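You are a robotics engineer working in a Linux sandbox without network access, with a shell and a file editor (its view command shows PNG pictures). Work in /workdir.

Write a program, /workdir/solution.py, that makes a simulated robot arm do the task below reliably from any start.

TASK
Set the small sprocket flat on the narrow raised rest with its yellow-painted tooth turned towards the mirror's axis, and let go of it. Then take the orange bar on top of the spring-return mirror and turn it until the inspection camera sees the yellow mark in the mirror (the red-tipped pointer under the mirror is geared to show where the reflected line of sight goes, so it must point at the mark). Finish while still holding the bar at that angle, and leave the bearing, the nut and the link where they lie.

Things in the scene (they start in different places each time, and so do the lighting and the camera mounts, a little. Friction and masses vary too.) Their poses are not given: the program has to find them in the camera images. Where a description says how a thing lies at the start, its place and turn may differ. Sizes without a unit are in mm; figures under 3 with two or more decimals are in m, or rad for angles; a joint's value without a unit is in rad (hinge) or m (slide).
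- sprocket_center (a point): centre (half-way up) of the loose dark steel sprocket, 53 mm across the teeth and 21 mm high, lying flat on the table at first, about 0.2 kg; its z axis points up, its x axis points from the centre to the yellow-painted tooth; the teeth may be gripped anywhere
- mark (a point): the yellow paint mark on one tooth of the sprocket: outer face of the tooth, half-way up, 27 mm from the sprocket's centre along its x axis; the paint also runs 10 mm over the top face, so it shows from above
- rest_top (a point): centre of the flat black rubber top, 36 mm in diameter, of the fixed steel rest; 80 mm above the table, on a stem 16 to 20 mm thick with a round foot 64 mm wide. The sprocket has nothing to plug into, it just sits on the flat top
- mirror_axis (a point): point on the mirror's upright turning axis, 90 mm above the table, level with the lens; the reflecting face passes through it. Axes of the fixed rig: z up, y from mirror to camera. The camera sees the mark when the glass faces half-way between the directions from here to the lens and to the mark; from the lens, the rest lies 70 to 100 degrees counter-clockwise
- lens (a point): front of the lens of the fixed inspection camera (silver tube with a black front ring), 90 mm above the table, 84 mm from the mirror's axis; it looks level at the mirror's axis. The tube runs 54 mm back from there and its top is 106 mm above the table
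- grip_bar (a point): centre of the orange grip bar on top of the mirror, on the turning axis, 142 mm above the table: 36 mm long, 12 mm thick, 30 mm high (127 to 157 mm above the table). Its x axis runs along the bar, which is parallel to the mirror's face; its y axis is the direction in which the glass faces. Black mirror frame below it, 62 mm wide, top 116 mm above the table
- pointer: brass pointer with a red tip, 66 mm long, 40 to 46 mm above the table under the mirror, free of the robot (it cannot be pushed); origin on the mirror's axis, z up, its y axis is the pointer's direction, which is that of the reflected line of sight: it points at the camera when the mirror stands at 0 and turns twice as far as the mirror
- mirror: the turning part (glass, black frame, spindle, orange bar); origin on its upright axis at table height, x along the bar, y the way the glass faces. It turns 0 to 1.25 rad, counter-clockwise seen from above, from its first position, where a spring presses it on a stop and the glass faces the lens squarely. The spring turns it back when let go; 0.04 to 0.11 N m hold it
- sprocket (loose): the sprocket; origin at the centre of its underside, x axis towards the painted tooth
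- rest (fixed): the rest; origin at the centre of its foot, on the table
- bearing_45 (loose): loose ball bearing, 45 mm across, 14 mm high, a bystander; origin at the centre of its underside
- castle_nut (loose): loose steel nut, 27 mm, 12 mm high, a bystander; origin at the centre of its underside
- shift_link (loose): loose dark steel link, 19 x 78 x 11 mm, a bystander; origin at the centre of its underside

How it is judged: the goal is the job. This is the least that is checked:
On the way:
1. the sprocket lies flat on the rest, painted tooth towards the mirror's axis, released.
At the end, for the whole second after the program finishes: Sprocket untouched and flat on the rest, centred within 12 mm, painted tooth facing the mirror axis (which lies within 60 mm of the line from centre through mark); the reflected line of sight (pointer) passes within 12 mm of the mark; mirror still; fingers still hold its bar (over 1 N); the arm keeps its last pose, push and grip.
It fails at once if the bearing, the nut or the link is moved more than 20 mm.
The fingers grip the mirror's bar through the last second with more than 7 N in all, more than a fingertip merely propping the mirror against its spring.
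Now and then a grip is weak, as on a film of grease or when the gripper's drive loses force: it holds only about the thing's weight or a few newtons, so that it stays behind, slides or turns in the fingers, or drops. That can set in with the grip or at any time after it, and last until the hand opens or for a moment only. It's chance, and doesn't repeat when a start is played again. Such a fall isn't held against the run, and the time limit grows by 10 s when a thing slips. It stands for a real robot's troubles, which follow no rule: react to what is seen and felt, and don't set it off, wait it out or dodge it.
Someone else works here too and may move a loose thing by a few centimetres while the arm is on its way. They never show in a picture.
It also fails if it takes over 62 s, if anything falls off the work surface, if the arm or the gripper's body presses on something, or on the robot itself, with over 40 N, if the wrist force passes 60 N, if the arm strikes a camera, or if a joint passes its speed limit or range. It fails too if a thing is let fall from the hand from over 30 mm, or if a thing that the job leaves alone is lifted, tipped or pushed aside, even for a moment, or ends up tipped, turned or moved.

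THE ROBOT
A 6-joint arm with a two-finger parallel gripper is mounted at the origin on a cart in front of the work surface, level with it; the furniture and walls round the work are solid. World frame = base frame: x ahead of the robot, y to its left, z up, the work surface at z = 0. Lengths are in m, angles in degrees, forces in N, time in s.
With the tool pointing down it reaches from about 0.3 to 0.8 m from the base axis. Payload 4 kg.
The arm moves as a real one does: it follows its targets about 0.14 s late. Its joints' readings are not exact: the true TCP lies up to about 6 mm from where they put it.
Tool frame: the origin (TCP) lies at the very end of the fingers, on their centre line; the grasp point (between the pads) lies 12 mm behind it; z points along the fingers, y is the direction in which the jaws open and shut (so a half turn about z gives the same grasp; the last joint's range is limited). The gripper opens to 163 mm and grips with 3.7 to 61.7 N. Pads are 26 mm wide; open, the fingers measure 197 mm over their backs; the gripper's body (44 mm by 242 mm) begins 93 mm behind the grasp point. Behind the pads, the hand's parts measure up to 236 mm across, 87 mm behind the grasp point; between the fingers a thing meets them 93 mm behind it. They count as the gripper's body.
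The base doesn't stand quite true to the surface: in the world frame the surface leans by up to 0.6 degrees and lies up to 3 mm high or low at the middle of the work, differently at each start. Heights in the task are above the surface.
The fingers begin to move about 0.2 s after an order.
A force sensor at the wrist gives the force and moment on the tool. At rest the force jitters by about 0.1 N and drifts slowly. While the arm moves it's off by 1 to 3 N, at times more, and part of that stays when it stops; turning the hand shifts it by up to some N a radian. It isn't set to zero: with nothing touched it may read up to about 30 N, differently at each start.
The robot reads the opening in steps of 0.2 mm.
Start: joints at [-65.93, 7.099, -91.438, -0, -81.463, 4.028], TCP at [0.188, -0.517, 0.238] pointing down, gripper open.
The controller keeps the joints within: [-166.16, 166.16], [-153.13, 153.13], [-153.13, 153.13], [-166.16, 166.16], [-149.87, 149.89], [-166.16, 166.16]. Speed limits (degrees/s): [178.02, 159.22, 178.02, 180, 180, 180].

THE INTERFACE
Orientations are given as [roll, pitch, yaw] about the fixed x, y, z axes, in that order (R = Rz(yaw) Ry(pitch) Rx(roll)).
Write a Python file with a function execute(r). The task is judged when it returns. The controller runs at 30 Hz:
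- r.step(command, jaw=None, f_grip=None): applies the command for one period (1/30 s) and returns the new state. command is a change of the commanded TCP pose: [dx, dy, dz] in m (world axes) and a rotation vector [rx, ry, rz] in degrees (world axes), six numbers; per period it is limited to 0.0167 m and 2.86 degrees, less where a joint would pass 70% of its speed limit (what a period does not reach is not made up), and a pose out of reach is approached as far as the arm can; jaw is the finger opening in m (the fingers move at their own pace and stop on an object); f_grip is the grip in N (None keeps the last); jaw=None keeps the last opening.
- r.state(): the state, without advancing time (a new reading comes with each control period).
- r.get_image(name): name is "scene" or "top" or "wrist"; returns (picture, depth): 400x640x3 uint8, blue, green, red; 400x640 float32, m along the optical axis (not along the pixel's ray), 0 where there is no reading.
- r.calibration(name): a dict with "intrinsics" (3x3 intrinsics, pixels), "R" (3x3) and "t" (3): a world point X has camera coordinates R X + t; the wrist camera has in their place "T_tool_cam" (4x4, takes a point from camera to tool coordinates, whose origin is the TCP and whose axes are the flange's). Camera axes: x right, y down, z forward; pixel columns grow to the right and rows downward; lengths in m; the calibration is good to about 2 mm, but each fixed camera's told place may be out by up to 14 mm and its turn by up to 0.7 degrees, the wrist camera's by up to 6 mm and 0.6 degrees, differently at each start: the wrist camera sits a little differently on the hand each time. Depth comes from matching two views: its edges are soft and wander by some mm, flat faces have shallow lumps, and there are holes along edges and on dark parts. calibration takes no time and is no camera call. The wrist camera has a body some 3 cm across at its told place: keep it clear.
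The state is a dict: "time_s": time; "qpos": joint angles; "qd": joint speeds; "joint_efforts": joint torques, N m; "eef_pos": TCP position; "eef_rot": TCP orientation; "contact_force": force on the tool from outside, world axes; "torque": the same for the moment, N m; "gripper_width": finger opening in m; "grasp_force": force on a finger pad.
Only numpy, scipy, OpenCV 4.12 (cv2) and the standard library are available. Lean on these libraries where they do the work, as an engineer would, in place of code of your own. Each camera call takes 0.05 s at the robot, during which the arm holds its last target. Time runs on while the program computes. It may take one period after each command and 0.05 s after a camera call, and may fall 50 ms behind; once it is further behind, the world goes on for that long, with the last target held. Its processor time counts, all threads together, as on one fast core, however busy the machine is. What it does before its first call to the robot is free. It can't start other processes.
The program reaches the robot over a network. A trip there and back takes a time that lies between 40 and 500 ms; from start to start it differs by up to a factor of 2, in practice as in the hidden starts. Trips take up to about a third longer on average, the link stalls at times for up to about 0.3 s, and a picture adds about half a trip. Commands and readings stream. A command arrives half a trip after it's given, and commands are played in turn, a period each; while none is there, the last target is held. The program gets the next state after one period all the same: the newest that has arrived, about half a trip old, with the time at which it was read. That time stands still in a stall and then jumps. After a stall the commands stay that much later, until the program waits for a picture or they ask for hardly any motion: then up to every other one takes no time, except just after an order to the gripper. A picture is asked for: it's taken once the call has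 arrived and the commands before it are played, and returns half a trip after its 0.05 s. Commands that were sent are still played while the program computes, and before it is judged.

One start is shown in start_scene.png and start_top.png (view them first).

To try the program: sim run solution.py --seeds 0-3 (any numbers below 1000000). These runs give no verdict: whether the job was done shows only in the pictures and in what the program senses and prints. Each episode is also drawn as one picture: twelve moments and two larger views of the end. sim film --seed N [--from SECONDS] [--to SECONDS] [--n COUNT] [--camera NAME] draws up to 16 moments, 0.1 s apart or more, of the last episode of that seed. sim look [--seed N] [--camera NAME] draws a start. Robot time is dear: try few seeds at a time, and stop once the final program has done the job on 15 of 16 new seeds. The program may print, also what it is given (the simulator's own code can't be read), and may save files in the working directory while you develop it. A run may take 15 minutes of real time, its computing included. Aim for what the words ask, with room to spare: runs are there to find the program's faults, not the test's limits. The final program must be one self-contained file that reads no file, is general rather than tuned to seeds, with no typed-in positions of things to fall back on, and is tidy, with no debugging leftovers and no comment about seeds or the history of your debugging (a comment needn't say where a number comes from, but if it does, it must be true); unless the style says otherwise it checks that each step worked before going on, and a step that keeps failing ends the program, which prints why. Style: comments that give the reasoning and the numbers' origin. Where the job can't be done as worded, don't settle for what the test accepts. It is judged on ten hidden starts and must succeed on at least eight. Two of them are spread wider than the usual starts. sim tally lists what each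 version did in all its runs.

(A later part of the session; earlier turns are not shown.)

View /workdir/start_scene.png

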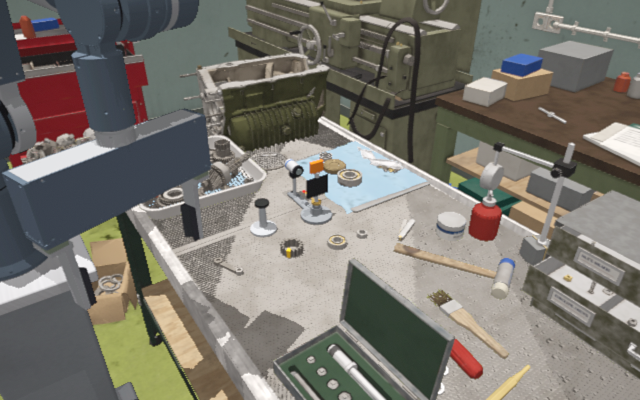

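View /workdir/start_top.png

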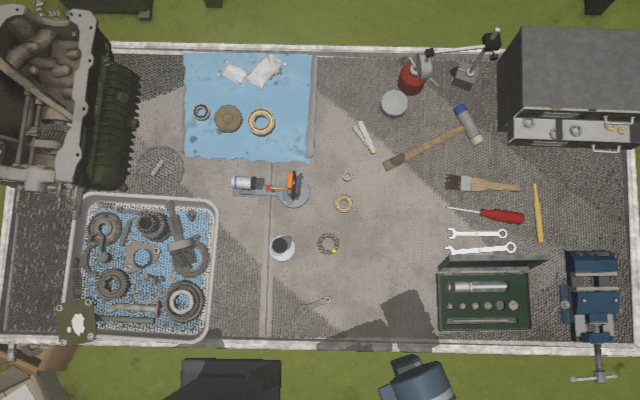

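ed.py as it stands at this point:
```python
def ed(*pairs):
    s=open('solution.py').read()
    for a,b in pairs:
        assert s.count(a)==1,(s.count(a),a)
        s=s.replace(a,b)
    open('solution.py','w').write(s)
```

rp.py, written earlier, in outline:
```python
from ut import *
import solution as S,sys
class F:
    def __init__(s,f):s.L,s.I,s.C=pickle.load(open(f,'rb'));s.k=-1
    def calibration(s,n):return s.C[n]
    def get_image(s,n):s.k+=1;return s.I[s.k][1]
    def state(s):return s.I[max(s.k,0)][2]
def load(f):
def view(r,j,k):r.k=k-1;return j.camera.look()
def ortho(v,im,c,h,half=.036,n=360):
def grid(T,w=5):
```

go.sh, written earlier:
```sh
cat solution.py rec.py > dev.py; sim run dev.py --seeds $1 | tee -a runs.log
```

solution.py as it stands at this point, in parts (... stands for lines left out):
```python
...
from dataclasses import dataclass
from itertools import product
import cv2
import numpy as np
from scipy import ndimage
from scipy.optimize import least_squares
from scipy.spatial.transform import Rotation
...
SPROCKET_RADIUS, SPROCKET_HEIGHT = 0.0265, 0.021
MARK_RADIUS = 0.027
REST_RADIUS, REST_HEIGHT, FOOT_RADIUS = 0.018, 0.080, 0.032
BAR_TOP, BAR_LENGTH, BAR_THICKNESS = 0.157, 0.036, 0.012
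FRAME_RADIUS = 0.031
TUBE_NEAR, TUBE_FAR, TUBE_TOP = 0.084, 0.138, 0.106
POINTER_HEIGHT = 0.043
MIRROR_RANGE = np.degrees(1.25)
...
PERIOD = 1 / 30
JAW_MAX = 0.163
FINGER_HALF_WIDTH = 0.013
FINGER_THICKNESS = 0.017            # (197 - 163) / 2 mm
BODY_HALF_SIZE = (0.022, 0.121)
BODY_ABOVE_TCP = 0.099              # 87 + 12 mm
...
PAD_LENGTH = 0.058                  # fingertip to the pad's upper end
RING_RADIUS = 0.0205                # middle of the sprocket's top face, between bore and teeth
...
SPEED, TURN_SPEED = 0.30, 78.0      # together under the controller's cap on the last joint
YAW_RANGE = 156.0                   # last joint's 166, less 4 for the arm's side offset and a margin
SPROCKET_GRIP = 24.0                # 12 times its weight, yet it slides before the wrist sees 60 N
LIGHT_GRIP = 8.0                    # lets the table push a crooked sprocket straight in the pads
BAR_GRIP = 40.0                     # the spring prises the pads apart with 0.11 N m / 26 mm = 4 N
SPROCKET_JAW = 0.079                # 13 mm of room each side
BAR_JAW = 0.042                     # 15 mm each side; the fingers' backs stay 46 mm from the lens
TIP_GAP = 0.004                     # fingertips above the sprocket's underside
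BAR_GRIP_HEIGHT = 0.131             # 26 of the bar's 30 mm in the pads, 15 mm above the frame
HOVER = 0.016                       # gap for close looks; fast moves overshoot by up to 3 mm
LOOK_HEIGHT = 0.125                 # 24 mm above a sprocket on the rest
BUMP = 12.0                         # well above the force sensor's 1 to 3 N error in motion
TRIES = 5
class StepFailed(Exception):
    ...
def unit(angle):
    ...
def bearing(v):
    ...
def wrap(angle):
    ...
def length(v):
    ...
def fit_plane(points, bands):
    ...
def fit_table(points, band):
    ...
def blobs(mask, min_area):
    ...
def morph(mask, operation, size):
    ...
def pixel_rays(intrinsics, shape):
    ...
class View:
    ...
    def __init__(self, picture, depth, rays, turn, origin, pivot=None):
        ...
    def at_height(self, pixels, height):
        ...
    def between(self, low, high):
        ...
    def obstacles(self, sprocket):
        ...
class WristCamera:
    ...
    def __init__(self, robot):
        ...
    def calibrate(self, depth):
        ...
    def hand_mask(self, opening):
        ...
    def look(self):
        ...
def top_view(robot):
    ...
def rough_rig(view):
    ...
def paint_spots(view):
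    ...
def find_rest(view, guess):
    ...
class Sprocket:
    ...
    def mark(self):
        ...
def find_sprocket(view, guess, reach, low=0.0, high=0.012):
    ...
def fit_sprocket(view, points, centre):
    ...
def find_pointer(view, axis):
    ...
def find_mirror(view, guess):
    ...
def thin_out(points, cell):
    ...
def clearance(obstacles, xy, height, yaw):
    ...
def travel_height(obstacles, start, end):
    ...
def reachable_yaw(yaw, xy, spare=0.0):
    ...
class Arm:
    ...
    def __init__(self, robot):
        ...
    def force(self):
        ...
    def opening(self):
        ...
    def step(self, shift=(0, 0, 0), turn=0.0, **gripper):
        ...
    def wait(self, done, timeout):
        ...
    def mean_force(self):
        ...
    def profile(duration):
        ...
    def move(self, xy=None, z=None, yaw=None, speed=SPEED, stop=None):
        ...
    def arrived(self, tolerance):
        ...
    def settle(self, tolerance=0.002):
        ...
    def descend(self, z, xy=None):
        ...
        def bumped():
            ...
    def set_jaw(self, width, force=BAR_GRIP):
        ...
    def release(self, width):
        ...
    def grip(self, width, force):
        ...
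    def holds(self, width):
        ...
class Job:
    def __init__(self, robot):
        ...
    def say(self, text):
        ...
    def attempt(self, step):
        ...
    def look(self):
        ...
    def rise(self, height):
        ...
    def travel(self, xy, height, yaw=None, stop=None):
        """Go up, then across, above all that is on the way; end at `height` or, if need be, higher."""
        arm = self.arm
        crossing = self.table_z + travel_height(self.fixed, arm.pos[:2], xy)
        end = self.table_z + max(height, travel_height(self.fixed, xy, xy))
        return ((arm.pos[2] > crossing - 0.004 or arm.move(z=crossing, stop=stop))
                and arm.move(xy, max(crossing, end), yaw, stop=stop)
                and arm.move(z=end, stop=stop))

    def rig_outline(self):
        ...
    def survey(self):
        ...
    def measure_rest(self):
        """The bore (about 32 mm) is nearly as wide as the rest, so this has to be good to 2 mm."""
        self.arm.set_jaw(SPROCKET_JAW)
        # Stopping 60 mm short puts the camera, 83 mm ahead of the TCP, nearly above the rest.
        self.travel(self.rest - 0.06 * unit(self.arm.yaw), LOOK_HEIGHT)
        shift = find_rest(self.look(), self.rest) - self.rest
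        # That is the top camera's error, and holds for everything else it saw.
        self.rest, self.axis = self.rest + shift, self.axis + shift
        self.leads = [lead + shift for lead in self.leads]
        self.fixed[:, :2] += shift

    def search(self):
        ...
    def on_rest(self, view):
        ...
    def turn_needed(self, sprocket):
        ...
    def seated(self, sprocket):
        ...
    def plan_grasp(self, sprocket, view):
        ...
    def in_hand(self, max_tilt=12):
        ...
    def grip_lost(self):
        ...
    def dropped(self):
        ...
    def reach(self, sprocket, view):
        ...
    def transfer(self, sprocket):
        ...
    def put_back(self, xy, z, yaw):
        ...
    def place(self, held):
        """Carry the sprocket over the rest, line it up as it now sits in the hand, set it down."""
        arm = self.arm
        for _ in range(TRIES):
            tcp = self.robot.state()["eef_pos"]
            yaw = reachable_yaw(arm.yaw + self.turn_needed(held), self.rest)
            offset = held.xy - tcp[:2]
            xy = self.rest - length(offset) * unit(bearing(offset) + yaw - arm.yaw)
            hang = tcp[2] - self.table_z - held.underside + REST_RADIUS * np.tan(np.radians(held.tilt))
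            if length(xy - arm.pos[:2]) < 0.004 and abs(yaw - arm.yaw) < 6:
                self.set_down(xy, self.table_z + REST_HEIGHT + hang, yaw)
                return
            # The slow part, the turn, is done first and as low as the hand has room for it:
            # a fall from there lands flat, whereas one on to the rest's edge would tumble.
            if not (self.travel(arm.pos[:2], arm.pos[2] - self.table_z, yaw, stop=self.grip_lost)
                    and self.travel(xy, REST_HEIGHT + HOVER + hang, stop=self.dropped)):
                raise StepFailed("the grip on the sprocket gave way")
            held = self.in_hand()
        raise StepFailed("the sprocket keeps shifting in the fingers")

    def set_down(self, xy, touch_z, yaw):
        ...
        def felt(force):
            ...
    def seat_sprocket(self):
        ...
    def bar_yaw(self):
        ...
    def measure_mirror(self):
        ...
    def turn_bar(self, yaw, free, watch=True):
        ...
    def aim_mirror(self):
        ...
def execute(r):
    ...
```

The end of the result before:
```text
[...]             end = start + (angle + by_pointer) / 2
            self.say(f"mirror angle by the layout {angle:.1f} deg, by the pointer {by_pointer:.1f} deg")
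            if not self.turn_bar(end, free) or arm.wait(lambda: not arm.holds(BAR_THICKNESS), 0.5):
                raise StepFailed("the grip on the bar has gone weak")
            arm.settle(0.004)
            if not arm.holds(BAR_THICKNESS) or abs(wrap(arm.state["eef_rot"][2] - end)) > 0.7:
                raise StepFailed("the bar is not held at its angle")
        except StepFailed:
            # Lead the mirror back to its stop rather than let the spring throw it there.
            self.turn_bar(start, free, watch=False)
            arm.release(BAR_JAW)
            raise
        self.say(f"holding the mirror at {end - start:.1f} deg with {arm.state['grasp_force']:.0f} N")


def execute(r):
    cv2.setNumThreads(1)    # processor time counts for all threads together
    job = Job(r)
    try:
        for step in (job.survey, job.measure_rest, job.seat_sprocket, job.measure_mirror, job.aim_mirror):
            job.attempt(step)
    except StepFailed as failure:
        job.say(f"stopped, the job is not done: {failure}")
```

```bash
cd /workdir; python3 - <<'E'
from ed import ed
ed(("""        return ((arm.pos[2] > crossing - 0.004 or arm.move(z=crossing, stop=stop))
                and arm.move(xy, max(crossing, end), yaw, stop=stop)""","""        top = max(crossing, end)
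        return ((arm.pos[2] > crossing - 0.004 or arm.move(z=top, stop=stop))
                and arm.move(xy, top, yaw, stop=stop)"""),
("# That is the top camera's error, and holds for everything else it saw.","# That is the top camera's error, and holds to about 10 mm for the other things it saw."),
("a fall from there lands flat, whereas one on to the rest's edge would tumble.","a short fall tends to land flat, whereas one on to the rest's edge tumbles."))
E
python3 -m pyflakes solution.py; md5sum solution.py; sh go.sh 100-107 | grep -v -e drawn -e printed; python3 ev.py 8 2>/dev/null
```

View /workdir/m.png

```text
38655b8459182a017f8b9fcba0fb5962  solution.py
seed 100: ran (29.52 s)
  peaks (forces smoothed over 0.04 s; joint_speed as a share of its limit): {'wrist_N': 12.74, 'joint_speed': 0.42}
    d/r_193494741.pkl
     18.2 s  sprocket released on the rest: 1.4 mm off centre, tilted 0.6 deg, tooth +1.0 deg from the mirror's axis
     26.1 s  mirror angle by the layout 41.6 deg, by the pointer 41.7 deg
     27.9 s  holding the mirror at 41.6 deg with 40 N
seed 101: ran (29.62 s)
  peaks (forces smoothed over 0.04 s; joint_speed as a share of its limit): {'wrist_N': 9.02, 'joint_speed': 0.45}
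    d/r_193494796.pkl
     18.5 s  sprocket released on the rest: 0.4 mm off centre, tilted 1.0 deg, tooth -1.7 deg from the mirror's axis
     26.1 s  mirror angle by the layout 45.6 deg, by the pointer 45.6 deg
     27.9 s  holding the mirror at 45.6 deg with 40 N
seed 102: ran (28.96 s)
  peaks (forces smoothed over 0.04 s; joint_speed as a share of its limit): {'wrist_N': 13.51, 'joint_speed': 0.39}; upsets: ['sprocket was moved 26 mm at 4.4 s']
    d/r_193494740.pkl
     18.3 s  sprocket released on the rest: 0.1 mm off centre, tilted 1.7 deg, tooth +1.4 deg from the mirror's axis
     25.5 s  mirror angle by the layout 43.2 deg, by the pointer 43.5 deg
     27.2 s  holding the mirror at 43.3 deg with 40 N
seed 103: ran (28.99 s)
  peaks (forces smoothed over 0.04 s; joint_speed as a share of its limit): {'wrist_N': 10.72, 'joint_speed': 0.43}; upsets: ['sprocket was moved 18 mm at 1.7 s']
    d/r_193494740.pkl
     18.8 s  sprocket released on the rest: 0.8 mm off centre, tilted 1.6 deg, tooth -1.4 deg from the mirror's axis
     25.5 s  mirror angle by the layout 41.8 deg, by the pointer 41.7 deg
     27.3 s  holding the mirror at 41.8 deg with 40 N
seed 104: ran (28.53 s, 0.06 s of it while the program computed)
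  peaks (forces smoothed over 0.04 s; joint_speed as a share of its limit): {'wrist_N': 20.61, 'joint_speed': 0.43}
    d/r_194000634.pkl
     18.6 s  sprocket released on the rest: 0.2 mm off centre, tilted 1.5 deg, tooth +0.8 deg from the mirror's axis
     25.1 s  mirror angle by the layout 40.1 deg, by the pointer 40.4 deg
     26.8 s  holding the mirror at 40.3 deg with 40 N
seed 105: ran (33.16 s)
  peaks (forces smoothed over 0.04 s; joint_speed as a share of its limit): {'wrist_N': 14.28, 'joint_speed': 0.44}; upsets: ['sprocket was moved 29 mm at 2.2 s']
    d/r_194089360.pkl
     21.8 s  sprocket released on the rest: 0.7 mm off centre, tilted 1.8 deg, tooth +0.1 deg from the mirror's axis
     29.6 s  mirror angle by the layout 44.8 deg, by the pointer 44.8 deg
     31.5 s  holding the mirror at 44.8 deg with 40 N
seed 106: ran (26.29 s, 0.07 s of it while the program computed)
  peaks (forces smoothed over 0.04 s; joint_speed as a share of its limit): {'wrist_N': 14.11, 'joint_speed': 0.43}
    d/r_194099375.pkl
     16.3 s  sprocket released on the rest: 0.3 mm off centre, tilted 1.9 deg, tooth +0.0 deg from the mirror's axis
     22.8 s  mirror angle by the layout 47.6 deg, by the pointer 47.5 deg
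     24.7 s  holding the mirror at 47.6 deg with 40 N
seed 107: ran (29.57 s, 0.12 s of it while the program computed)
  peaks (forces smoothed over 0.04 s; joint_speed as a share of its limit): {'wrist_N': 9.96, 'joint_speed': 0.45}
    d/r_194110153.pkl
     18.2 s  sprocket released on the rest: 0.3 mm off centre, tilted 1.0 deg, tooth -1.1 deg from the mirror's axis
     25.9 s  mirror angle by the layout 48.1 deg, by the pointer 48.2 deg
     27.8 s  holding the mirror at 48.1 deg with 40 N
8 run
100 scene miss 0.7 mm (tip r 56) ptr-tube -0.0 top miss 0.4 peak at 26.7 [ 5. 14.  5.] end F 11 w 0.01188 g 40
101 scene miss 1.0 mm (tip r 59) ptr-tube -0.2 top miss -0.1 peak at 24.4 [  1. -21.  -9.] end F 7 w 0.01188 g 40
102 scene miss 2.6 mm (tip r 57) ptr-tube 0.4 top miss -0.4 peak at 26.7 [-4.  7.  9.] end F 11 w 0.01188 g 40
103 scene miss 2.6 mm (tip r 57) ptr-tube 0.4 top miss -0.4 peak at 26.7 [-4.  7.  9.] end F 11 w 0.01188 g 40
104 scene miss 3.4 mm (tip r 59) ptr-tube 0.1 top miss 0.1 peak at 24.5 [-0. 19. 11.] end F 8 w 0.01188 g 40
105 scene miss 0.5 mm (tip r 58) ptr-tube -0.2 top miss 2.6 peak at 30.5 [-8.  3. 12.] end F 7 w 0.01188 g 40
106 scene miss 2.7 mm (tip r 60) ptr-tube 0.4 top miss 1.9 peak at 23.4 [-6.  4. 13.] end F 7 w 0.01188 g 40
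107 scene miss 0.3 mm (tip r 58) ptr-tube -0.2 top miss 1.0 peak at 27.8 [-4.  5.  9.] end F 11 w 0.01188 g 40
```

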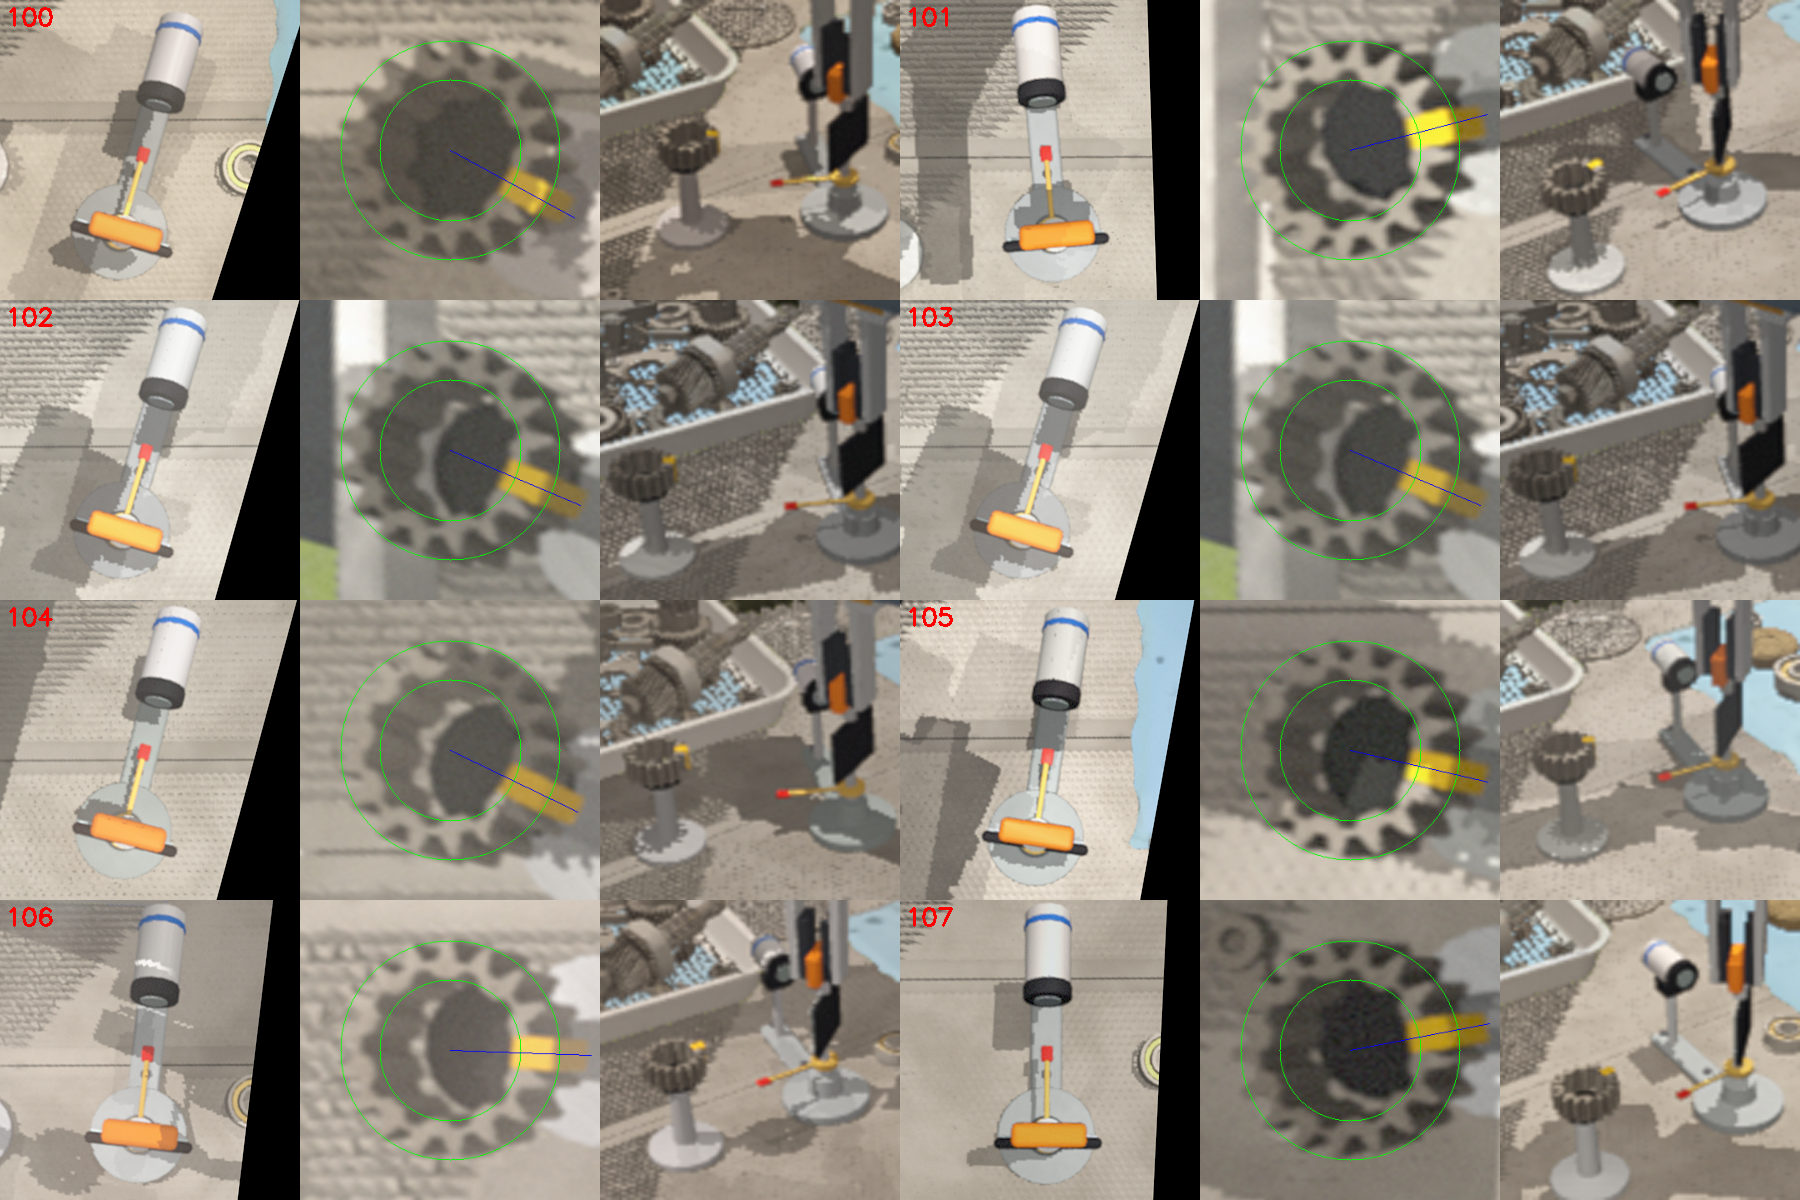

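```bash
cd /workdir; sim run solution.py --seeds 108-115 | grep -v -e drawn -e printed; python3 -c "
from rp import *
T=[]
for s in range(100,116):
    im=cv2.imread(glob.glob(f'pics/film_*_{s}.png')[-1]);T.append(cv2.putText(cv2.resize(im[795:1055,770:1030],(450,450),interpolation=cv2.INTER_CUBIC),str(s),(5,25),0,.8,(0,0,255),2))
cv2.imwrite('m.png',grid(T,4))"; sim tally; md5sum solution.py
```

View /workdir/m.png

```text
seed 108: ran (27.48 s, 0.19 s of it while the program computed)
  peaks (forces smoothed over 0.04 s; joint_speed as a share of its limit): {'wrist_N': 13.91, 'joint_speed': 0.41}; upsets: ['sprocket was moved 27 mm at 3.6 s']
     17.2 s  sprocket released on the rest: 0.2 mm off centre, tilted 1.7 deg, tooth -1.2 deg from the mirror's axis
     24.2 s  mirror angle by the layout 47.8 deg, by the pointer 48.0 deg
     26.1 s  holding the mirror at 47.9 deg with 40 N
seed 109: ran (28.37 s, 0.11 s of it while the program computed)
  peaks (forces smoothed over 0.04 s; joint_speed as a share of its limit): {'wrist_N': 15.49, 'joint_speed': 0.43}
     18.6 s  sprocket released on the rest: 0.5 mm off centre, tilted 1.8 deg, tooth +0.5 deg from the mirror's axis
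     25.1 s  mirror angle by the layout 46.8 deg, by the pointer 47.1 deg
     27.0 s  holding the mirror at 46.9 deg with 40 N
seed 110: ran (33.06 s, 0.21 s of it while the program computed)
  peaks (forces smoothed over 0.04 s; joint_speed as a share of its limit): {'wrist_N': 9.63, 'joint_speed': 0.41}
     10.0 s  seat_sprocket: the sprocket has slipped
     23.0 s  sprocket released on the rest: 0.3 mm off centre, tilted 1.7 deg, tooth +1.5 deg from the mirror's axis
     30.0 s  mirror angle by the layout 39.1 deg, by the pointer 39.3 deg
     31.7 s  holding the mirror at 39.2 deg with 40 N
seed 111: ran (29.8 s, 0.14 s of it while the program computed)
  peaks (forces smoothed over 0.04 s; joint_speed as a share of its limit): {'wrist_N': 13.07, 'joint_speed': 0.43}
     18.9 s  sprocket released on the rest: 0.5 mm off centre, tilted 1.3 deg, tooth -1.6 deg from the mirror's axis
     26.7 s  mirror angle by the layout 38.4 deg, by the pointer 38.4 deg
     28.2 s  holding the mirror at 38.4 deg with 40 N
seed 112: ran (28.66 s, 0.1 s of it while the program computed)
  peaks (forces smoothed over 0.04 s; joint_speed as a share of its limit): {'wrist_N': 17.43, 'joint_speed': 0.44}
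     18.9 s  sprocket released on the rest: 0.3 mm off centre, tilted 1.5 deg, tooth +1.2 deg from the mirror's axis
     25.6 s  mirror angle by the layout 40.9 deg, by the pointer 41.0 deg
     27.3 s  holding the mirror at 40.9 deg with 40 N
seed 113: ran (29.96 s, 0.05 s of it while the program computed)
  peaks (forces smoothed over 0.04 s; joint_speed as a share of its limit): {'wrist_N': 16.13, 'joint_speed': 0.43}
     18.8 s  sprocket released on the rest: 1.1 mm off centre, tilted 1.2 deg, tooth -0.8 deg from the mirror's axis
     27.0 s  mirror angle by the layout 37.6 deg, by the pointer 37.6 deg
     28.6 s  holding the mirror at 37.6 deg with 40 N
seed 114: ran (29.69 s, 0.11 s of it while the program computed)
  peaks (forces smoothed over 0.04 s; joint_speed as a share of its limit): {'wrist_N': 14.73, 'joint_speed': 0.43}
     18.4 s  sprocket released on the rest: 0.2 mm off centre, tilted 2.0 deg, tooth +0.4 deg from the mirror's axis
     20.4 s  measure_mirror: the bar was seen from the side, which shifts its outline
     26.6 s  mirror angle by the layout 41.4 deg, by the pointer 41.5 deg
     28.3 s  holding the mirror at 41.5 deg with 40 N
seed 115: ran (37.36 s)
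  peaks (forces smoothed over 0.04 s; joint_speed as a share of its limit): {'wrist_N': 15.58, 'joint_speed': 0.45}
     10.0 s  seat_sprocket: the sprocket has slipped
     25.7 s  sprocket released on the rest: 0.8 mm off centre, tilted 1.5 deg, tooth -2.2 deg from the mirror's axis
     34.1 s  mirror angle by the layout 47.4 deg, by the pointer 47.6 deg
     36.0 s  holding the mirror at 47.5 deg with 40 N
8 run
versions 1-2: 2 runs
version 3, p0.py: 7 runs, on seeds 2-8; peak wrist force 0 N, highest fall 0 mm, largest shift of a thing to be left alone 0 mm
version 4, dev.py: 1 runs, on seeds 1; peak wrist force 14 N, highest fall 0 mm, largest shift of a thing to be left alone 0 mm
version 5, dev.py: 4 runs, on seeds 2-5; peak wrist force 19 N, highest fall 0 mm, largest shift of a thing to be left alone 0 mm
version 6, dev.py: 8 runs, on seeds 6-13; peak wrist force 34 N, highest fall 0 mm, largest shift of a thing to be left alone 0 mm
version 7, inj_20.py: 1 runs, on seeds 20; peak wrist force 13 N, highest fall 0 mm, largest shift of a thing to be left alone 0 mm
version 8, inj_21.py: 1 runs, on seeds 21; peak wrist force 13 N, highest fall 51 mm, largest shift of a thing to be left alone 0 mm
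version 9, inj_22.py: 1 runs, on seeds 22; peak wrist force 15 N, highest fall 12 mm, largest shift of a thing to be left alone 0 mm
version 10, inj_23.py: 1 runs, on seeds 23; peak wrist force 7 N, highest fall 134 mm, largest shift of a thing to be left alone 0 mm
version 11, inj_1.py: 1 runs, on seeds 1; peak wrist force 14 N, highest fall 34 mm, largest shift of a thing to be left alone 0 mm
version 12, inj_24.py: 1 runs, on seeds 24; peak wrist force 14 N, highest fall 10 mm, largest shift of a thing to be left alone 0 mm
version 13, dev.py: 8 runs, on seeds 100-107; peak wrist force 21 N, highest fall 0 mm, largest shift of a thing to be left alone 0 mm
version 14, solution.py as it stands: 8 runs, on seeds 108-115; peak wrist force 17 N, highest fall 0 mm, largest shift of a thing to be left alone 0 mm
38655b8459182a017f8b9fcba0fb5962  solution.py
```

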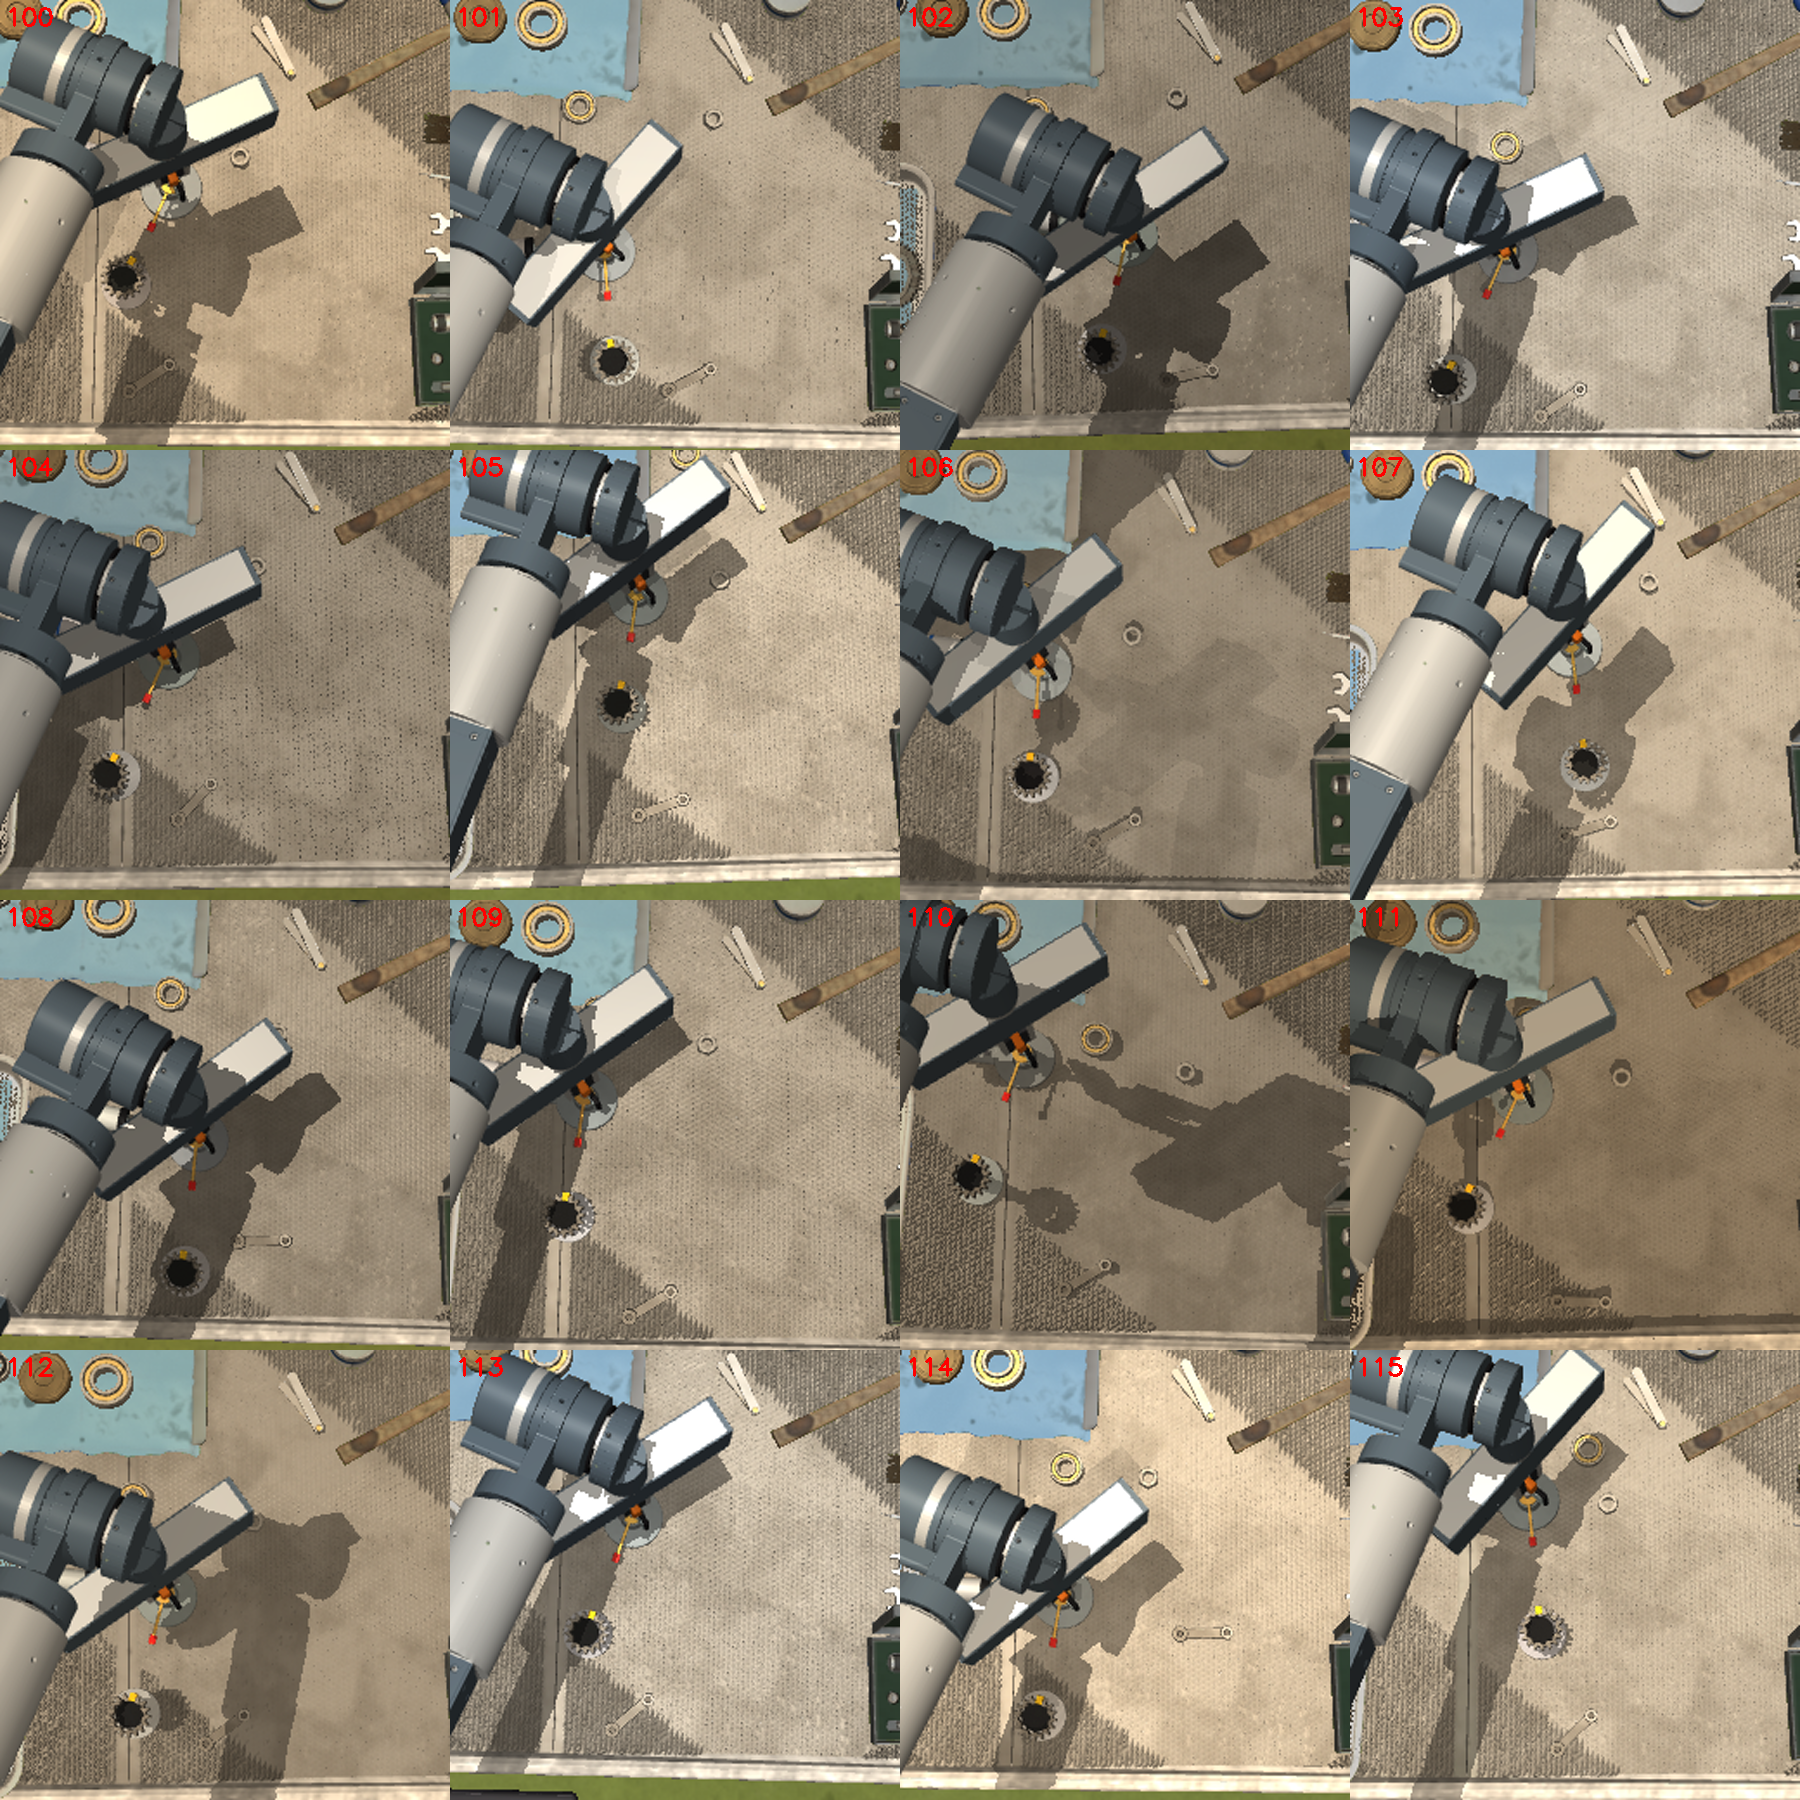

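```bash
cd /workdir; a=$(sim film --seed 110 --from 7.6 --to 10.2 --n 8 --camera wrist | grep -o '/work.*png'); b=$(sim film --seed 115 --from 7.6 --to 10.2 --n 8 --camera wrist| grep -o '/work.*png'); python3 -c "
import cv2,numpy as np;cv2.imwrite('m.png',np.vstack([cv2.imread('$a'),cv2.imread('$b')]))"; grep -n -i -E 'seed|open\(|pickle|debug' solution.py
```

View /workdir/m.png

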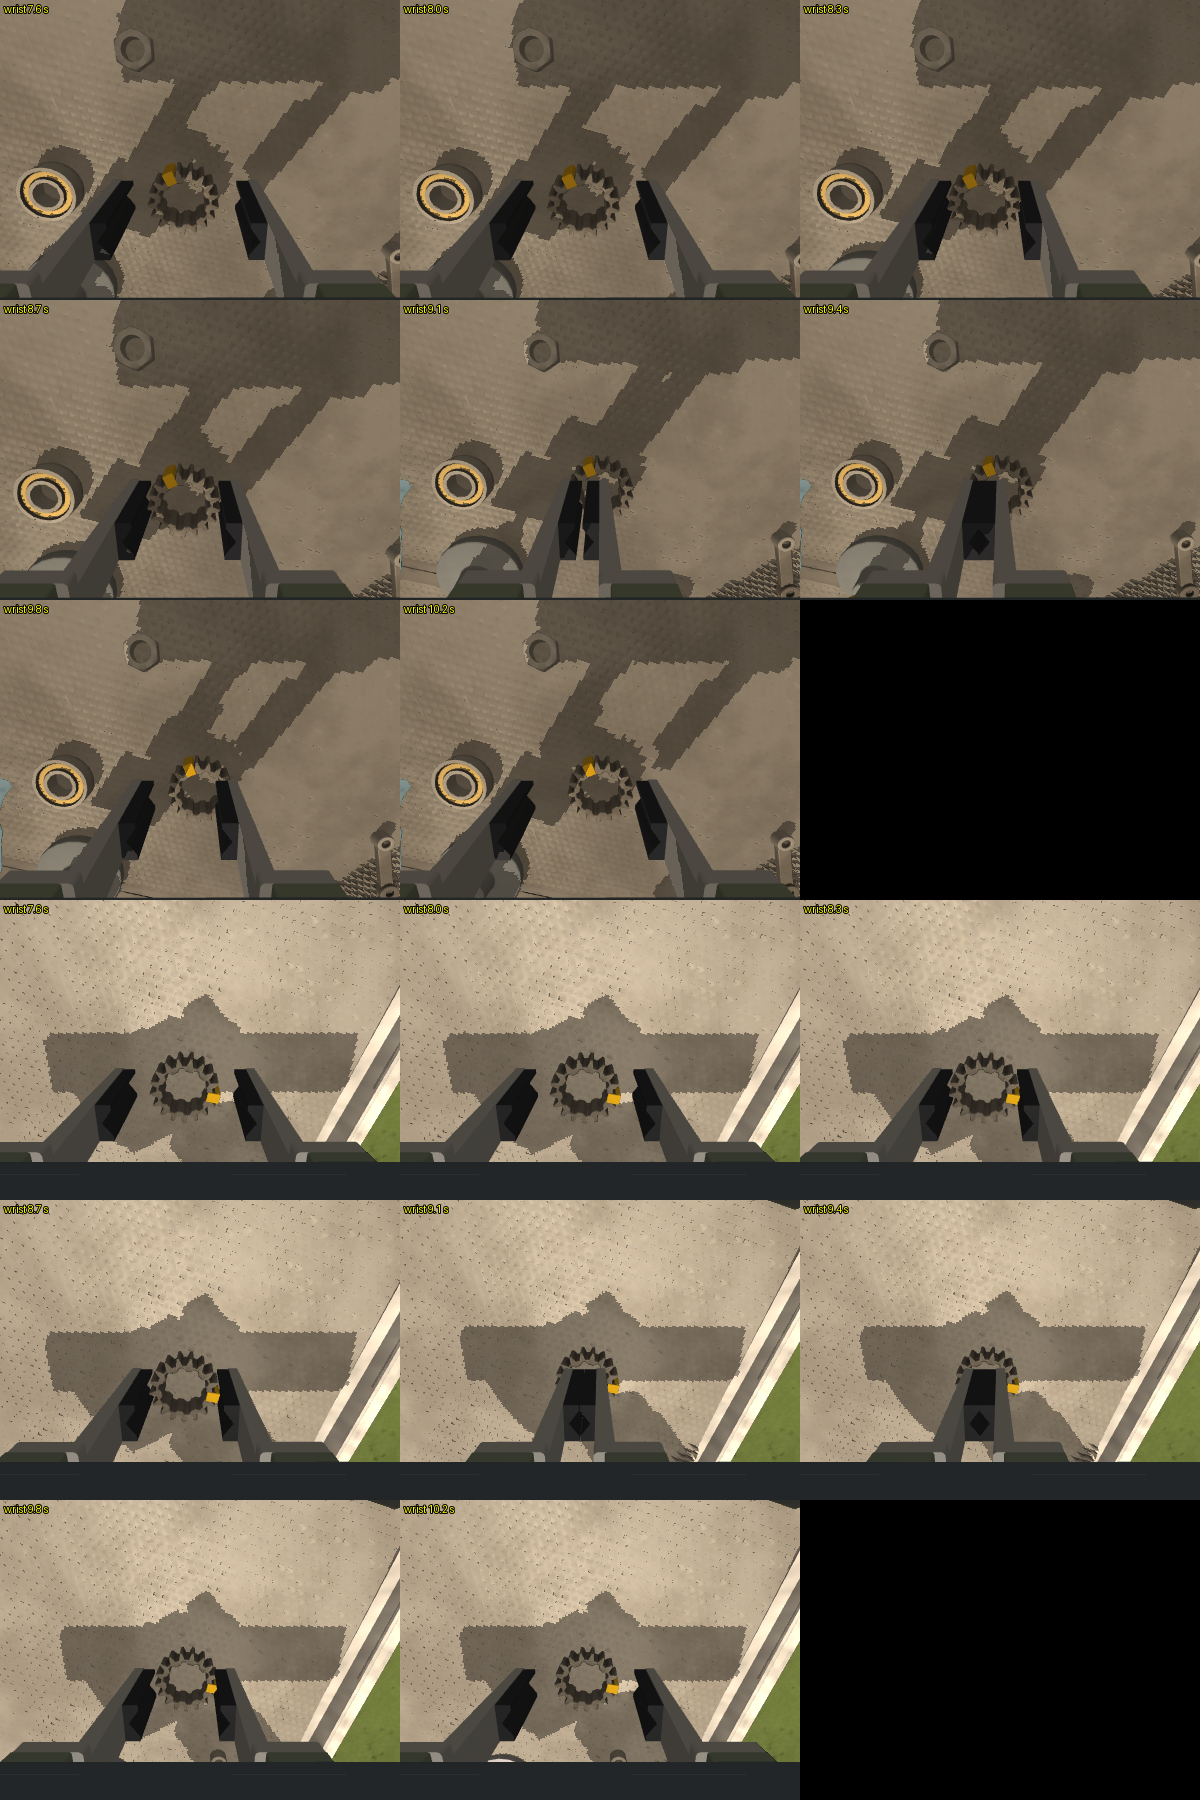

